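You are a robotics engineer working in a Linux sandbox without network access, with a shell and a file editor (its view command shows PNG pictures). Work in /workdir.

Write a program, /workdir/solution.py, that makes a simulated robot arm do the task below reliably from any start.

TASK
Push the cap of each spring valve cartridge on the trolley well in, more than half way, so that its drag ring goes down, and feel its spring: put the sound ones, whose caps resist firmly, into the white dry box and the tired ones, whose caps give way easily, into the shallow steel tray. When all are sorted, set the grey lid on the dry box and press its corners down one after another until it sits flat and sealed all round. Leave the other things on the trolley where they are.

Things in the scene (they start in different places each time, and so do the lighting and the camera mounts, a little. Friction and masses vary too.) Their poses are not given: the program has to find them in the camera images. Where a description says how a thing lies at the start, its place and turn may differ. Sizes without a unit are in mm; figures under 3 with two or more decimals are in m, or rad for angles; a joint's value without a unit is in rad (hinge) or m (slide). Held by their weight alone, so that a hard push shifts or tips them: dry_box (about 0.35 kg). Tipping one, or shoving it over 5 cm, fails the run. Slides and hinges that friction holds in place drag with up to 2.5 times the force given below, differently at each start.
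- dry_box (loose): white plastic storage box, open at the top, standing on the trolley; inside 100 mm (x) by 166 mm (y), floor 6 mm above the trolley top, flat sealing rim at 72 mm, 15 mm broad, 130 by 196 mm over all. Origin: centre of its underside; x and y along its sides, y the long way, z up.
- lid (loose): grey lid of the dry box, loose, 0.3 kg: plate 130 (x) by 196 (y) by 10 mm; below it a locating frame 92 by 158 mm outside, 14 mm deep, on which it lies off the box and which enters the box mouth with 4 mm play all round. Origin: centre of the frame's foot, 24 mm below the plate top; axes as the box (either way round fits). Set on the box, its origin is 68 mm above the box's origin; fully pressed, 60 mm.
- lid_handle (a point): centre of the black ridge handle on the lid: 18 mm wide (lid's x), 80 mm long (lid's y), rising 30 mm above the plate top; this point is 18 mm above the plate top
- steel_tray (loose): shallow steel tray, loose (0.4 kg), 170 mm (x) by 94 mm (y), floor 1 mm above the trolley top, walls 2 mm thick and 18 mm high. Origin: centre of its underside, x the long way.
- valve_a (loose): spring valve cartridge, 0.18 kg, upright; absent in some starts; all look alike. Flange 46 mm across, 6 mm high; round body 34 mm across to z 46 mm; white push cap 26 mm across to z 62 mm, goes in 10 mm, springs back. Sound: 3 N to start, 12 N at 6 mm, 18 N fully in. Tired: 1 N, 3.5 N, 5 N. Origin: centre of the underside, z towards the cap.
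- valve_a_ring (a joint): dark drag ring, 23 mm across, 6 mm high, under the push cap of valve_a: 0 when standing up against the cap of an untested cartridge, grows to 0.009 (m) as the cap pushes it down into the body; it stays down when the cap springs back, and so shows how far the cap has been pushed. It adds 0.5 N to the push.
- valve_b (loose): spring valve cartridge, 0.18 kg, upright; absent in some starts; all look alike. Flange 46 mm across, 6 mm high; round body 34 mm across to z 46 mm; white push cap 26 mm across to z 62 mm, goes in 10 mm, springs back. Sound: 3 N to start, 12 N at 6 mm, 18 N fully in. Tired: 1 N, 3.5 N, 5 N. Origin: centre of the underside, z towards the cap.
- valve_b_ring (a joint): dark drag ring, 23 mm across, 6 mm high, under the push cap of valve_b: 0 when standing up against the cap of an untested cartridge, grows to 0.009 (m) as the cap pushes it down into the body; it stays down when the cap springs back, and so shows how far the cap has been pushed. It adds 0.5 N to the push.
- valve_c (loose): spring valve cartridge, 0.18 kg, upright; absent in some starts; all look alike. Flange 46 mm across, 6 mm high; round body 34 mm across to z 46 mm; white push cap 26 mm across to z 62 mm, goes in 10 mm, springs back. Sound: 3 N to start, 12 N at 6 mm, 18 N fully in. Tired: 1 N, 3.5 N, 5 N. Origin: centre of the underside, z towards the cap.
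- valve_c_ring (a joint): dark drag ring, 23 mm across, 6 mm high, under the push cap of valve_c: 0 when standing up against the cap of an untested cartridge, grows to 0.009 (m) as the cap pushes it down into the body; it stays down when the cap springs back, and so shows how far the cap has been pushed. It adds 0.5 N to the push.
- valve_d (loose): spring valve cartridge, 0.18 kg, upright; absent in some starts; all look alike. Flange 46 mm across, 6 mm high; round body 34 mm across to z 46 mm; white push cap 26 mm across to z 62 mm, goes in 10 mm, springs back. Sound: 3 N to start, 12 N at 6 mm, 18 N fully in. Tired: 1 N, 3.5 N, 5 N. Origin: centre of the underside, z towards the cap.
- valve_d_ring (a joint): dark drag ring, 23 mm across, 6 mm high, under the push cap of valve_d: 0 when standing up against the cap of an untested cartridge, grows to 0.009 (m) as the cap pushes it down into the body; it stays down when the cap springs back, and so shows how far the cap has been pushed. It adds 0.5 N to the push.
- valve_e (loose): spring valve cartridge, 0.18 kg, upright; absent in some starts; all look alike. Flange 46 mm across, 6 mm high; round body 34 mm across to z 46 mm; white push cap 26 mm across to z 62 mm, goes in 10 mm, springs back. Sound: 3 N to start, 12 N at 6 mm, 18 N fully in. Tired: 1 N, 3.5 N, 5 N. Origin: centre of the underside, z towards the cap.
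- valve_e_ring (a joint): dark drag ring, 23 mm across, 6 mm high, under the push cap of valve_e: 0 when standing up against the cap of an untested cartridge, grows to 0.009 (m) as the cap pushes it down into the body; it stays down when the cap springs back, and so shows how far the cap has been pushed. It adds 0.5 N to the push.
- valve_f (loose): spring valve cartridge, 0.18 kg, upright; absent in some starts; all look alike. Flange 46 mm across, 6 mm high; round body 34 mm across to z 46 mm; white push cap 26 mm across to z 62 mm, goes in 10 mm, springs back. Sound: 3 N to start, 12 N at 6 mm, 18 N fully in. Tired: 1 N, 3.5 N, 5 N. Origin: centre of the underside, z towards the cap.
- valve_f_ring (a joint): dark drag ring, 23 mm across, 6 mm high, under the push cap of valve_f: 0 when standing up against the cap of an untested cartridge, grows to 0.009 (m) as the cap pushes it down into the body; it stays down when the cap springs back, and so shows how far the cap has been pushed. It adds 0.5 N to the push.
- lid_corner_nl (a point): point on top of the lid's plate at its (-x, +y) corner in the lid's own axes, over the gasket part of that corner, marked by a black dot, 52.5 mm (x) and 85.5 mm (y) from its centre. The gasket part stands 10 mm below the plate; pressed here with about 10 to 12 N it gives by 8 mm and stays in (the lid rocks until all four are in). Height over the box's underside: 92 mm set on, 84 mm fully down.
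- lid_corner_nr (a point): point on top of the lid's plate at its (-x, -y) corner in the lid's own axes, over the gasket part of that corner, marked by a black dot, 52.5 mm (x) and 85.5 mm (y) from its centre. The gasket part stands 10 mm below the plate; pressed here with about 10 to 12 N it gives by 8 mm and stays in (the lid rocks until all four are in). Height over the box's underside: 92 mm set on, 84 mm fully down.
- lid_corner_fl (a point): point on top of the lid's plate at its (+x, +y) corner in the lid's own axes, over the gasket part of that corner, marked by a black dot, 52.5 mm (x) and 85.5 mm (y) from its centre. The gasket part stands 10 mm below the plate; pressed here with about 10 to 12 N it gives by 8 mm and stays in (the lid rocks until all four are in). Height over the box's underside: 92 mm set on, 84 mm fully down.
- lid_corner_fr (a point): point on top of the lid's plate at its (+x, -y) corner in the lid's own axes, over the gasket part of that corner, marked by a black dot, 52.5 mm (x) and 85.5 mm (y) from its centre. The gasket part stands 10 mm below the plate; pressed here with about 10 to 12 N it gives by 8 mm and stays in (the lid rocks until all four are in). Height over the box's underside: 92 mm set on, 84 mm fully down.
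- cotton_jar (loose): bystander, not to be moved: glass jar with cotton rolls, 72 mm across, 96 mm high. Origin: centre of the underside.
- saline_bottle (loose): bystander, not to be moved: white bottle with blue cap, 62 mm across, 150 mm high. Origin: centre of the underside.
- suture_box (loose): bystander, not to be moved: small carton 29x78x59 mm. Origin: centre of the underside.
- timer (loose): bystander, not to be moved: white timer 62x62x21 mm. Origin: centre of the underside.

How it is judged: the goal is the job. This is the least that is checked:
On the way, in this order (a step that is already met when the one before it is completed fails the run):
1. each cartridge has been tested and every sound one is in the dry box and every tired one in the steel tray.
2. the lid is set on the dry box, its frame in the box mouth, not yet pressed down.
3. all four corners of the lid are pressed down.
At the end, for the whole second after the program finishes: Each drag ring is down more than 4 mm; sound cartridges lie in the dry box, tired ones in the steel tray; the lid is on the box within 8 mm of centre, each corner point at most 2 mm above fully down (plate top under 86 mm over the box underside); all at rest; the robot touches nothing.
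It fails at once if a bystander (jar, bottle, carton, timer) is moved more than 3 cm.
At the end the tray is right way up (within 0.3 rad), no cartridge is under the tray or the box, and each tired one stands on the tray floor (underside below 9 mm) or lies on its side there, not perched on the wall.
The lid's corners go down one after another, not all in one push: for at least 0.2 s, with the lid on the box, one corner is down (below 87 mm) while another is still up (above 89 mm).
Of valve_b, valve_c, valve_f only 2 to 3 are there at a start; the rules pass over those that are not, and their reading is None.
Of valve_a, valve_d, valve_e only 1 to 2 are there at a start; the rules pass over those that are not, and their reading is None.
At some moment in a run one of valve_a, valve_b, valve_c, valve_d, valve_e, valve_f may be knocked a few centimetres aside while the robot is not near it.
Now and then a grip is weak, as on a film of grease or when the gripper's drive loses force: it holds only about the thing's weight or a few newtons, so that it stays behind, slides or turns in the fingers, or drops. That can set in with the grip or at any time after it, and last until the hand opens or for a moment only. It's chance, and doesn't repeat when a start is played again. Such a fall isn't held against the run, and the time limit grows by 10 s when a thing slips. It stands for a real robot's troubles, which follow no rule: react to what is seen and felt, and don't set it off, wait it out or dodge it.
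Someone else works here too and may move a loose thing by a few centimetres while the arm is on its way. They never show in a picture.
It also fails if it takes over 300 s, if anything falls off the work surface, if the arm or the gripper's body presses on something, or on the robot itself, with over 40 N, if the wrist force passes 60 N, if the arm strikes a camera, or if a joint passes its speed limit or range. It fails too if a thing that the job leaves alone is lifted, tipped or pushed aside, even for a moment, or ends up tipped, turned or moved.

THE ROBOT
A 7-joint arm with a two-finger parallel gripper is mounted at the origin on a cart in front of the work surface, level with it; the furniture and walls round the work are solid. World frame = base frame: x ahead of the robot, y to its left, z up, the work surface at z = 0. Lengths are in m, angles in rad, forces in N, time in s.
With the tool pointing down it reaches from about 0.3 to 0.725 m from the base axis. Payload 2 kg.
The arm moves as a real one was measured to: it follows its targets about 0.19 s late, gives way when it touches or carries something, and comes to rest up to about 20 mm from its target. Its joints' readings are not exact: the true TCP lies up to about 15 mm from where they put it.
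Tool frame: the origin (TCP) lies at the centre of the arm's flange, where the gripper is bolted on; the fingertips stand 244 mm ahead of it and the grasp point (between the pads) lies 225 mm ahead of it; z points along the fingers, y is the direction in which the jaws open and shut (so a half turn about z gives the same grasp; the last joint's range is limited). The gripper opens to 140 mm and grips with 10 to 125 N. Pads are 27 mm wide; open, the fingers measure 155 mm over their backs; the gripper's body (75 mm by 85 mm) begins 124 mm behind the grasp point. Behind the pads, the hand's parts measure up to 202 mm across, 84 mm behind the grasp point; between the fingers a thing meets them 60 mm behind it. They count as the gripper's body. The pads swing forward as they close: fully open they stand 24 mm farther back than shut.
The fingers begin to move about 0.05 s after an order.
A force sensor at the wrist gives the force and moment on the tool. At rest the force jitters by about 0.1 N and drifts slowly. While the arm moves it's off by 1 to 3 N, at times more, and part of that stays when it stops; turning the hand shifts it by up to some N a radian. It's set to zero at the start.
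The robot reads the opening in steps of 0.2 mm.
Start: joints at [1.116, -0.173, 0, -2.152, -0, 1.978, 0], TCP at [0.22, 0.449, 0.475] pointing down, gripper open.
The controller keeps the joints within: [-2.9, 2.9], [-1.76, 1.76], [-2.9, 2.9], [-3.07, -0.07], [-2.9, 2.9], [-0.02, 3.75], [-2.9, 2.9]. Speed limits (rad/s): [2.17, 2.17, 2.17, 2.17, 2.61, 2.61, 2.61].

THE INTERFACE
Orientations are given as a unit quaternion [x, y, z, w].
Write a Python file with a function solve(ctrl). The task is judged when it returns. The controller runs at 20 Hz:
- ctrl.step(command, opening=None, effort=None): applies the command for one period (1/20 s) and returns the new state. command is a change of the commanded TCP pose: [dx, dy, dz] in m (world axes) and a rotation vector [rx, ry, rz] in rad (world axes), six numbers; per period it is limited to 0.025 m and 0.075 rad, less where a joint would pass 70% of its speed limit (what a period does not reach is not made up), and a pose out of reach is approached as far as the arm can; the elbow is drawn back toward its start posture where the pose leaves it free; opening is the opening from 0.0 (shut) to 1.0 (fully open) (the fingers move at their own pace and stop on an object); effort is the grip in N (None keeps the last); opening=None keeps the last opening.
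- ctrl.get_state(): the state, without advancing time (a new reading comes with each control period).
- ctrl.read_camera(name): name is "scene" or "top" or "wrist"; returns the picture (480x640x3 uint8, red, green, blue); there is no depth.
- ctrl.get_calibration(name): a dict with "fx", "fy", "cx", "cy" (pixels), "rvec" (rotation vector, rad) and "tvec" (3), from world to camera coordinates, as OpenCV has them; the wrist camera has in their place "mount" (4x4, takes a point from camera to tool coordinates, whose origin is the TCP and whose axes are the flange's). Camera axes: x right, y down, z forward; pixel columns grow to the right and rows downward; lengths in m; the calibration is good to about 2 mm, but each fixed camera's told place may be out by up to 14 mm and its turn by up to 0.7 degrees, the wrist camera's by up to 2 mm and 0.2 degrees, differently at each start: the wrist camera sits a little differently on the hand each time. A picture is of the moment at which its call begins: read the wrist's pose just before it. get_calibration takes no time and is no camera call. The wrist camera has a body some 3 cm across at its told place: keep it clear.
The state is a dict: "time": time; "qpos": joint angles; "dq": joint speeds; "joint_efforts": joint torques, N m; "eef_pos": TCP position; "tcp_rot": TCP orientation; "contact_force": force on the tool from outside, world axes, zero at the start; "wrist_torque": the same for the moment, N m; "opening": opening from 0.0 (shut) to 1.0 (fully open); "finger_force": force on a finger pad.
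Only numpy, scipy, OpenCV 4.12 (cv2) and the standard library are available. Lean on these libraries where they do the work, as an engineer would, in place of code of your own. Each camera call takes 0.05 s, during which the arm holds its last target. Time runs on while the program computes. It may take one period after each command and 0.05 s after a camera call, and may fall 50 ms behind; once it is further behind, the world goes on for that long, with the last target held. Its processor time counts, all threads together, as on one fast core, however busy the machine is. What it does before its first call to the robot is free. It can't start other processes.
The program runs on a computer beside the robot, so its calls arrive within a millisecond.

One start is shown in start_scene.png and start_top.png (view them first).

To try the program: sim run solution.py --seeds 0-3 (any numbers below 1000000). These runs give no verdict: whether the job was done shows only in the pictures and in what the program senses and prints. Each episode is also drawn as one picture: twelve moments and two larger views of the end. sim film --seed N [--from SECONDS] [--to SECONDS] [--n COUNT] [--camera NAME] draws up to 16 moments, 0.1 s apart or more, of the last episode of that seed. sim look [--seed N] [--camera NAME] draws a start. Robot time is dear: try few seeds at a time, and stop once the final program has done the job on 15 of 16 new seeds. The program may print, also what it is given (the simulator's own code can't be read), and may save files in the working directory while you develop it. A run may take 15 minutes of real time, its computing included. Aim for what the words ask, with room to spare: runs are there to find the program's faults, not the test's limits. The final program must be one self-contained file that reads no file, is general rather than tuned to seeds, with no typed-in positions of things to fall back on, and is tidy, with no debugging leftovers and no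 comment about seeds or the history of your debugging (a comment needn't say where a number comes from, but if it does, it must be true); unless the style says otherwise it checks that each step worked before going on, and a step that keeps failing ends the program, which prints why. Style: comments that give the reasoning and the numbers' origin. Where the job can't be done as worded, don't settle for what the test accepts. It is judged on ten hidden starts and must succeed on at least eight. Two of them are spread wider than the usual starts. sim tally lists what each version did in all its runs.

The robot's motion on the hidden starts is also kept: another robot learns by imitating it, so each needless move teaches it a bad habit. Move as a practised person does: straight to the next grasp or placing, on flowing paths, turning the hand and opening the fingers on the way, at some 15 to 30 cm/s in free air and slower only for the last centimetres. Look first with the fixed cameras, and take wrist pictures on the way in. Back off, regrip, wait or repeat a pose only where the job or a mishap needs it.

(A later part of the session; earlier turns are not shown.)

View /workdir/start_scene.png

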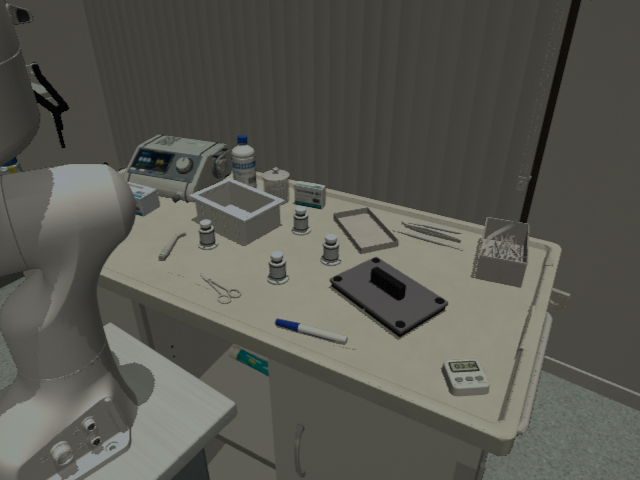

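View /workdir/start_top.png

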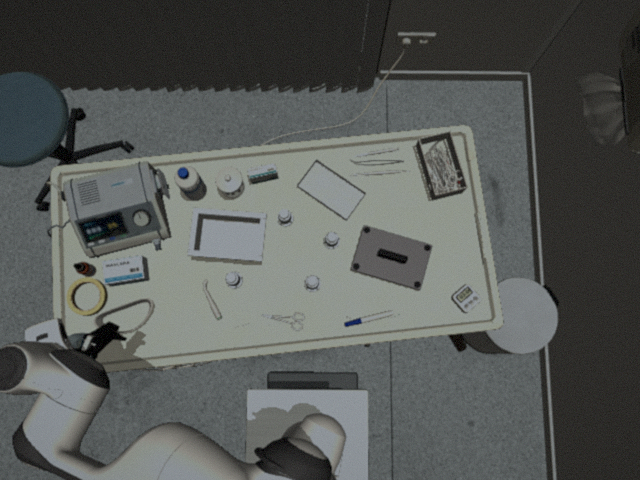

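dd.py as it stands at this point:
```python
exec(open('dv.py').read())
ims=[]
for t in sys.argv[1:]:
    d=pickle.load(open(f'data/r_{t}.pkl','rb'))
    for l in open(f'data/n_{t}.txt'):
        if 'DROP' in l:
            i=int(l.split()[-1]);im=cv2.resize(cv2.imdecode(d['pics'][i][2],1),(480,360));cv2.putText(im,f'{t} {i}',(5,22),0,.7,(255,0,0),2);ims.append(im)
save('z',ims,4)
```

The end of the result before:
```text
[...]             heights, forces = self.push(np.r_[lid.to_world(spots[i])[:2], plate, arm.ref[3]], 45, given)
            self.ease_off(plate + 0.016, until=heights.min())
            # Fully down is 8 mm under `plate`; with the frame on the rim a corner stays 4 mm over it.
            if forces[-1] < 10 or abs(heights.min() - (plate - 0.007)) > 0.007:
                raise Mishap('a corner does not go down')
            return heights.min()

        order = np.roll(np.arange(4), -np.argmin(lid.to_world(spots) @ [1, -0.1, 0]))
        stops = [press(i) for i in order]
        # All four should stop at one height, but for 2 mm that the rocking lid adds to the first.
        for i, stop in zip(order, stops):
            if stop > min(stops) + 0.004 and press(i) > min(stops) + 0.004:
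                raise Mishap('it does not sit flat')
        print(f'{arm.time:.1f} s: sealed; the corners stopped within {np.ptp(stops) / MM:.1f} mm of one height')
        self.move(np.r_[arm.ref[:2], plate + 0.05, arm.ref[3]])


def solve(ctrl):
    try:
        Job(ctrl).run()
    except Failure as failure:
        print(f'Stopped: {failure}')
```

```bash
cd /workdir; python3 dd.py 9aa5b 072f1 dc4d6; sim tally | tail -20
```

View /workdir/pics/z.png

```text
version 1, cap.py: 2 runs, on seeds 0-1; peak wrist force 0 N, highest fall 0 mm, largest shift of a thing to be left alone 0 mm
version 2, cap.py: 22 runs, on seeds 2-23; peak wrist force 0 N, highest fall 0 mm, largest shift of a thing to be left alone 0 mm
version 3, ex1.py: 1 runs, on seeds 1; peak wrist force 2 N, highest fall 0 mm, largest shift of a thing to be left alone 0 mm
version 4, ex2.py: 1 runs, on seeds 1; peak wrist force 26 N, highest fall 0 mm, largest shift of a thing to be left alone 0 mm
version 5, dev.py: 1 runs, on seeds 1; peak wrist force 0 N, highest fall 0 mm, largest shift of a thing to be left alone 0 mm
version 6, dev.py: 1 runs, on seeds 1; peak wrist force 24 N, highest fall 0 mm, largest shift of a thing to be left alone 0 mm
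version 7, dev.py: 1 runs, on seeds 1; peak wrist force 46 N, highest fall 1 mm, largest shift of a thing to be left alone 0 mm
version 8, dev.py: 4 runs, on seeds 1-4; peak wrist force 32 N, highest fall 1 mm, largest shift of a thing to be left alone 0 mm
version 9, dev.py: 4 runs, on seeds 5-8; peak wrist force 31 N, highest fall 0 mm, largest shift of a thing to be left alone 0 mm
version 10, dev.py: 3 runs, on seeds 7-9; peak wrist force 34 N, highest fall 89 mm, largest shift of a thing to be left alone 0 mm
The program as it stands hasn't run.
```

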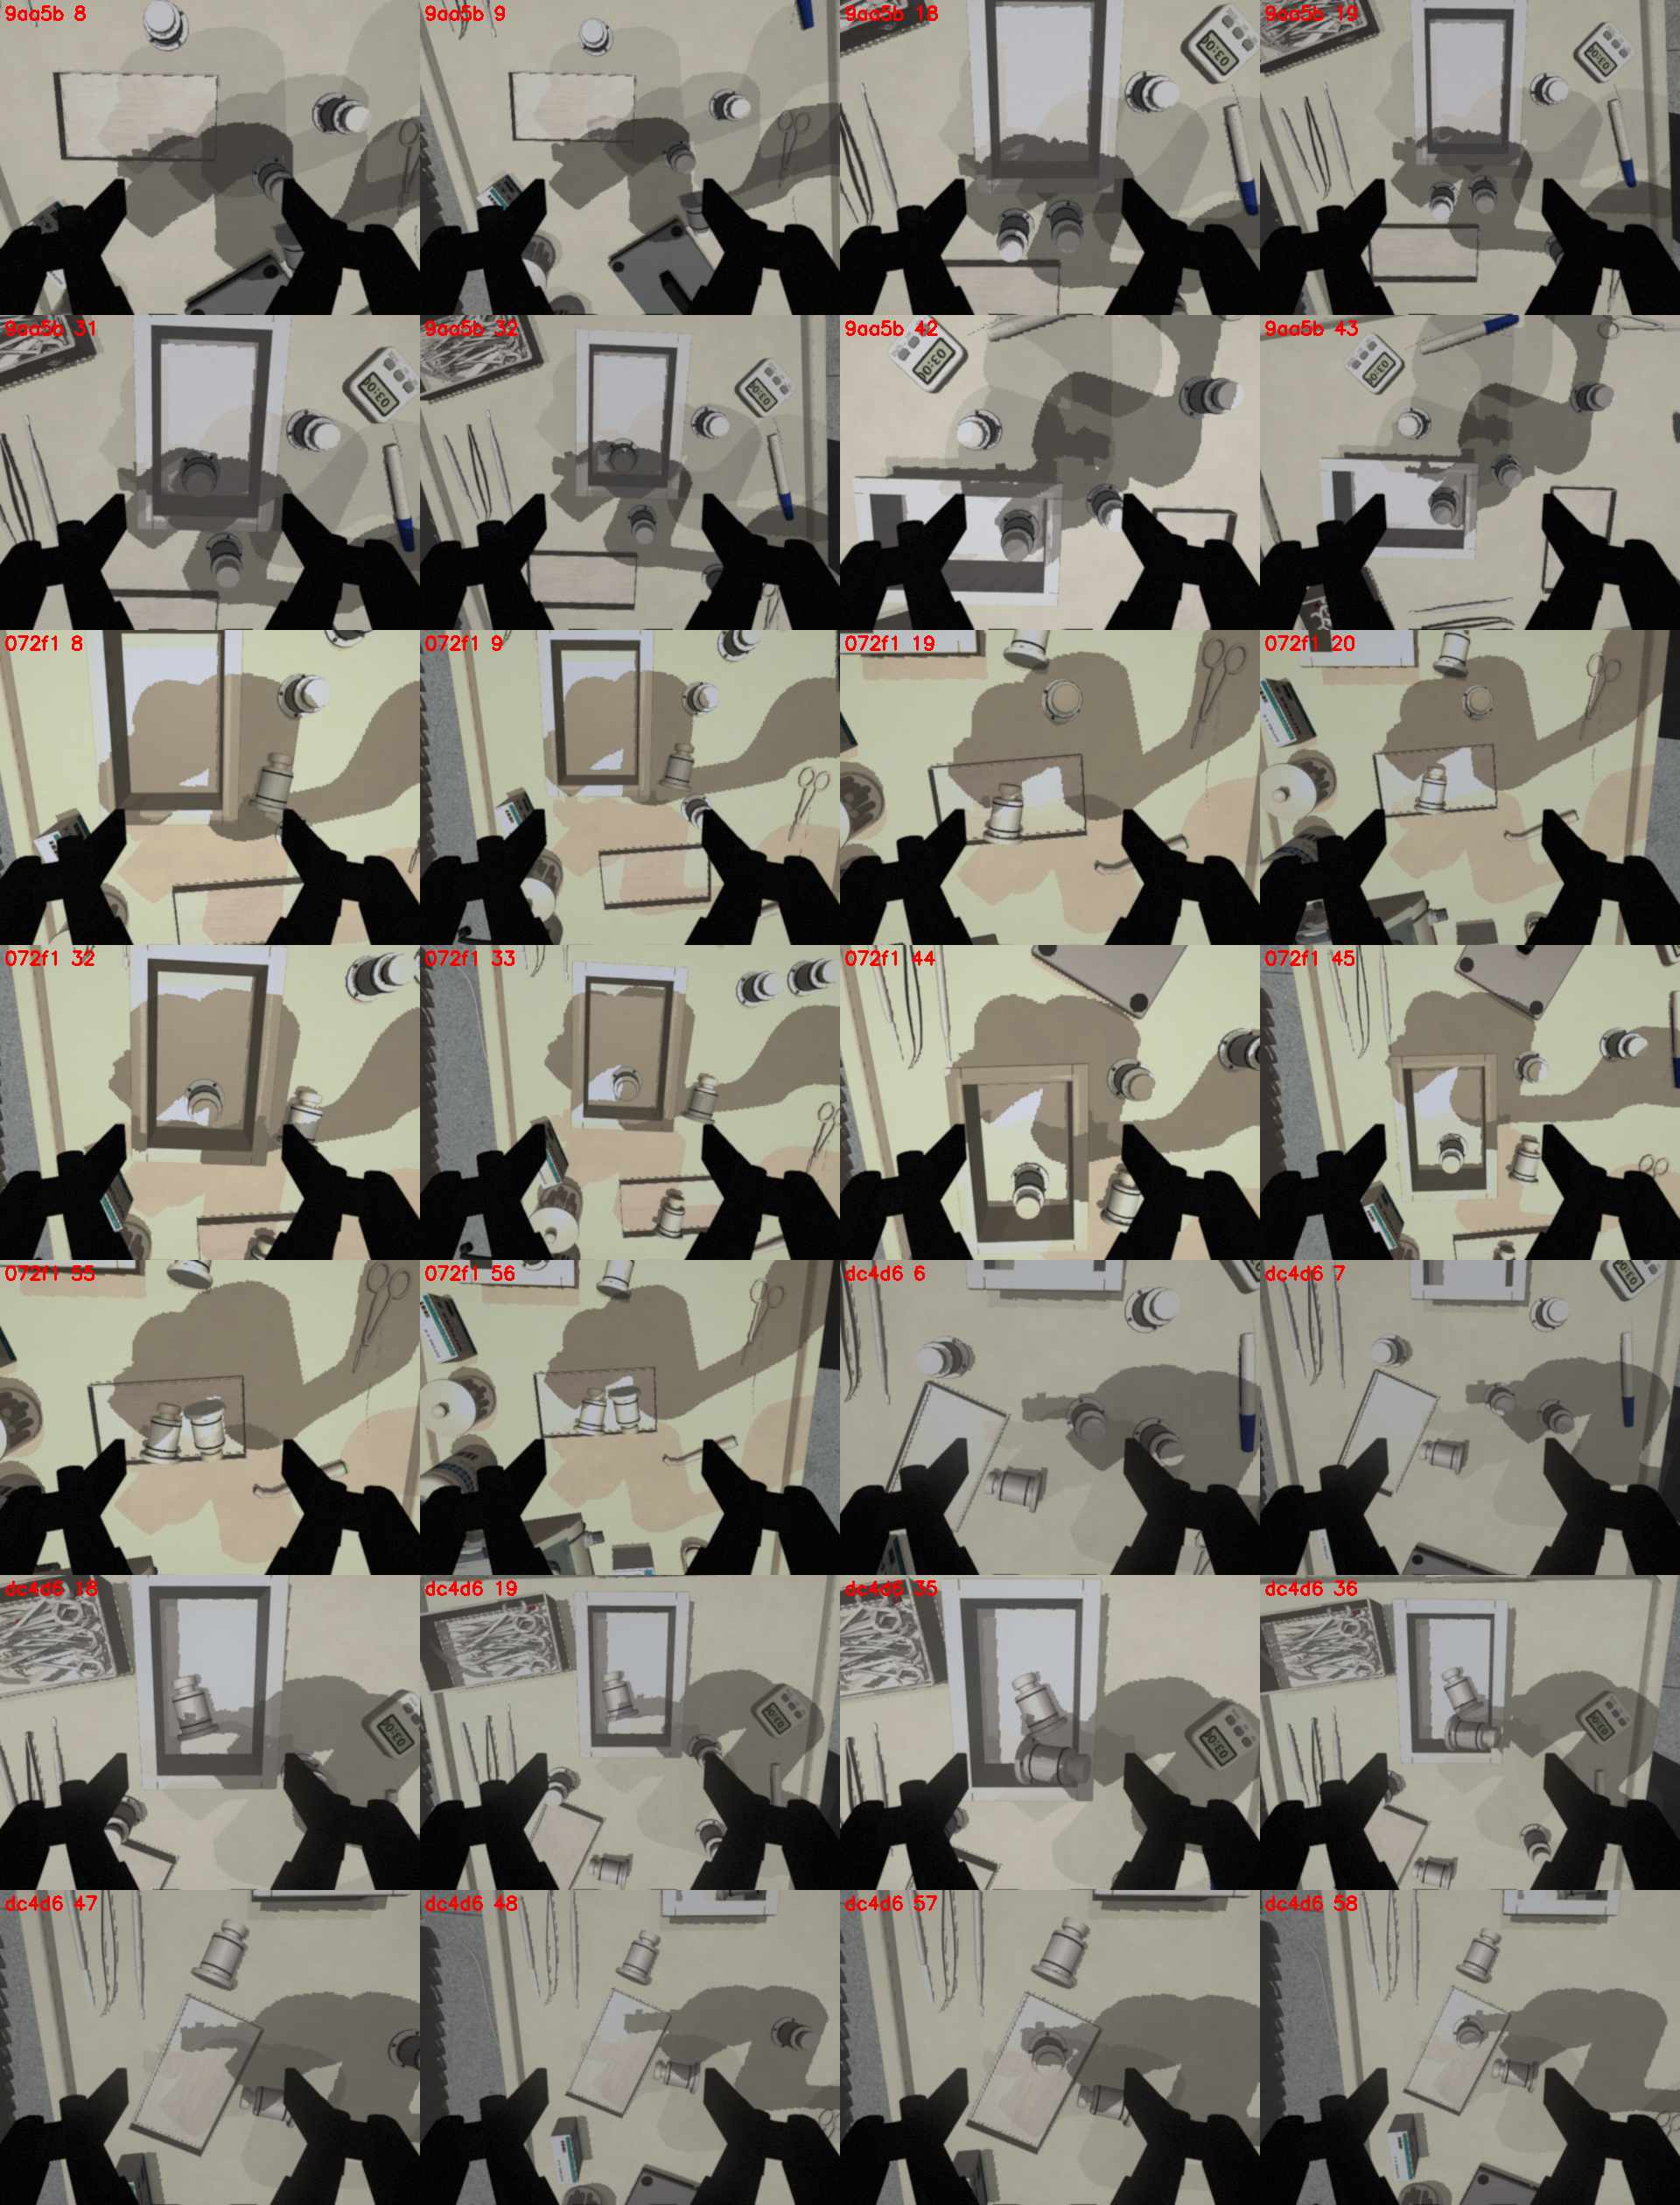

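```bash
cd /workdir; cat > z1.py <<'E'
exec(open('dv.py').read())
ims=[]
for t,i,x,y in [('dc4d6',47,220,65),('dc4d6',6,175,225),('072f1',8,272,150),('072f1',19,165,180),('dc4d6',18,195,130),('9aa5b',18,175,230),('072f1',55,190,165),('dc4d6',35,205,160)]:
    d=pickle.load(open(f'data/r_{t}.pkl','rb'));im=cv2.imdecode(d['pics'][i][2],1)
    c=cv2.getRectSubPix(im,(150,150),(x*640/420,y*640/420));ims.append(cv2.resize(c,None,fx=3,fy=3,interpolation=cv2.INTER_CUBIC))
save('z',ims,4)
E
python3 z1.py
```

View /workdir/pics/z.png

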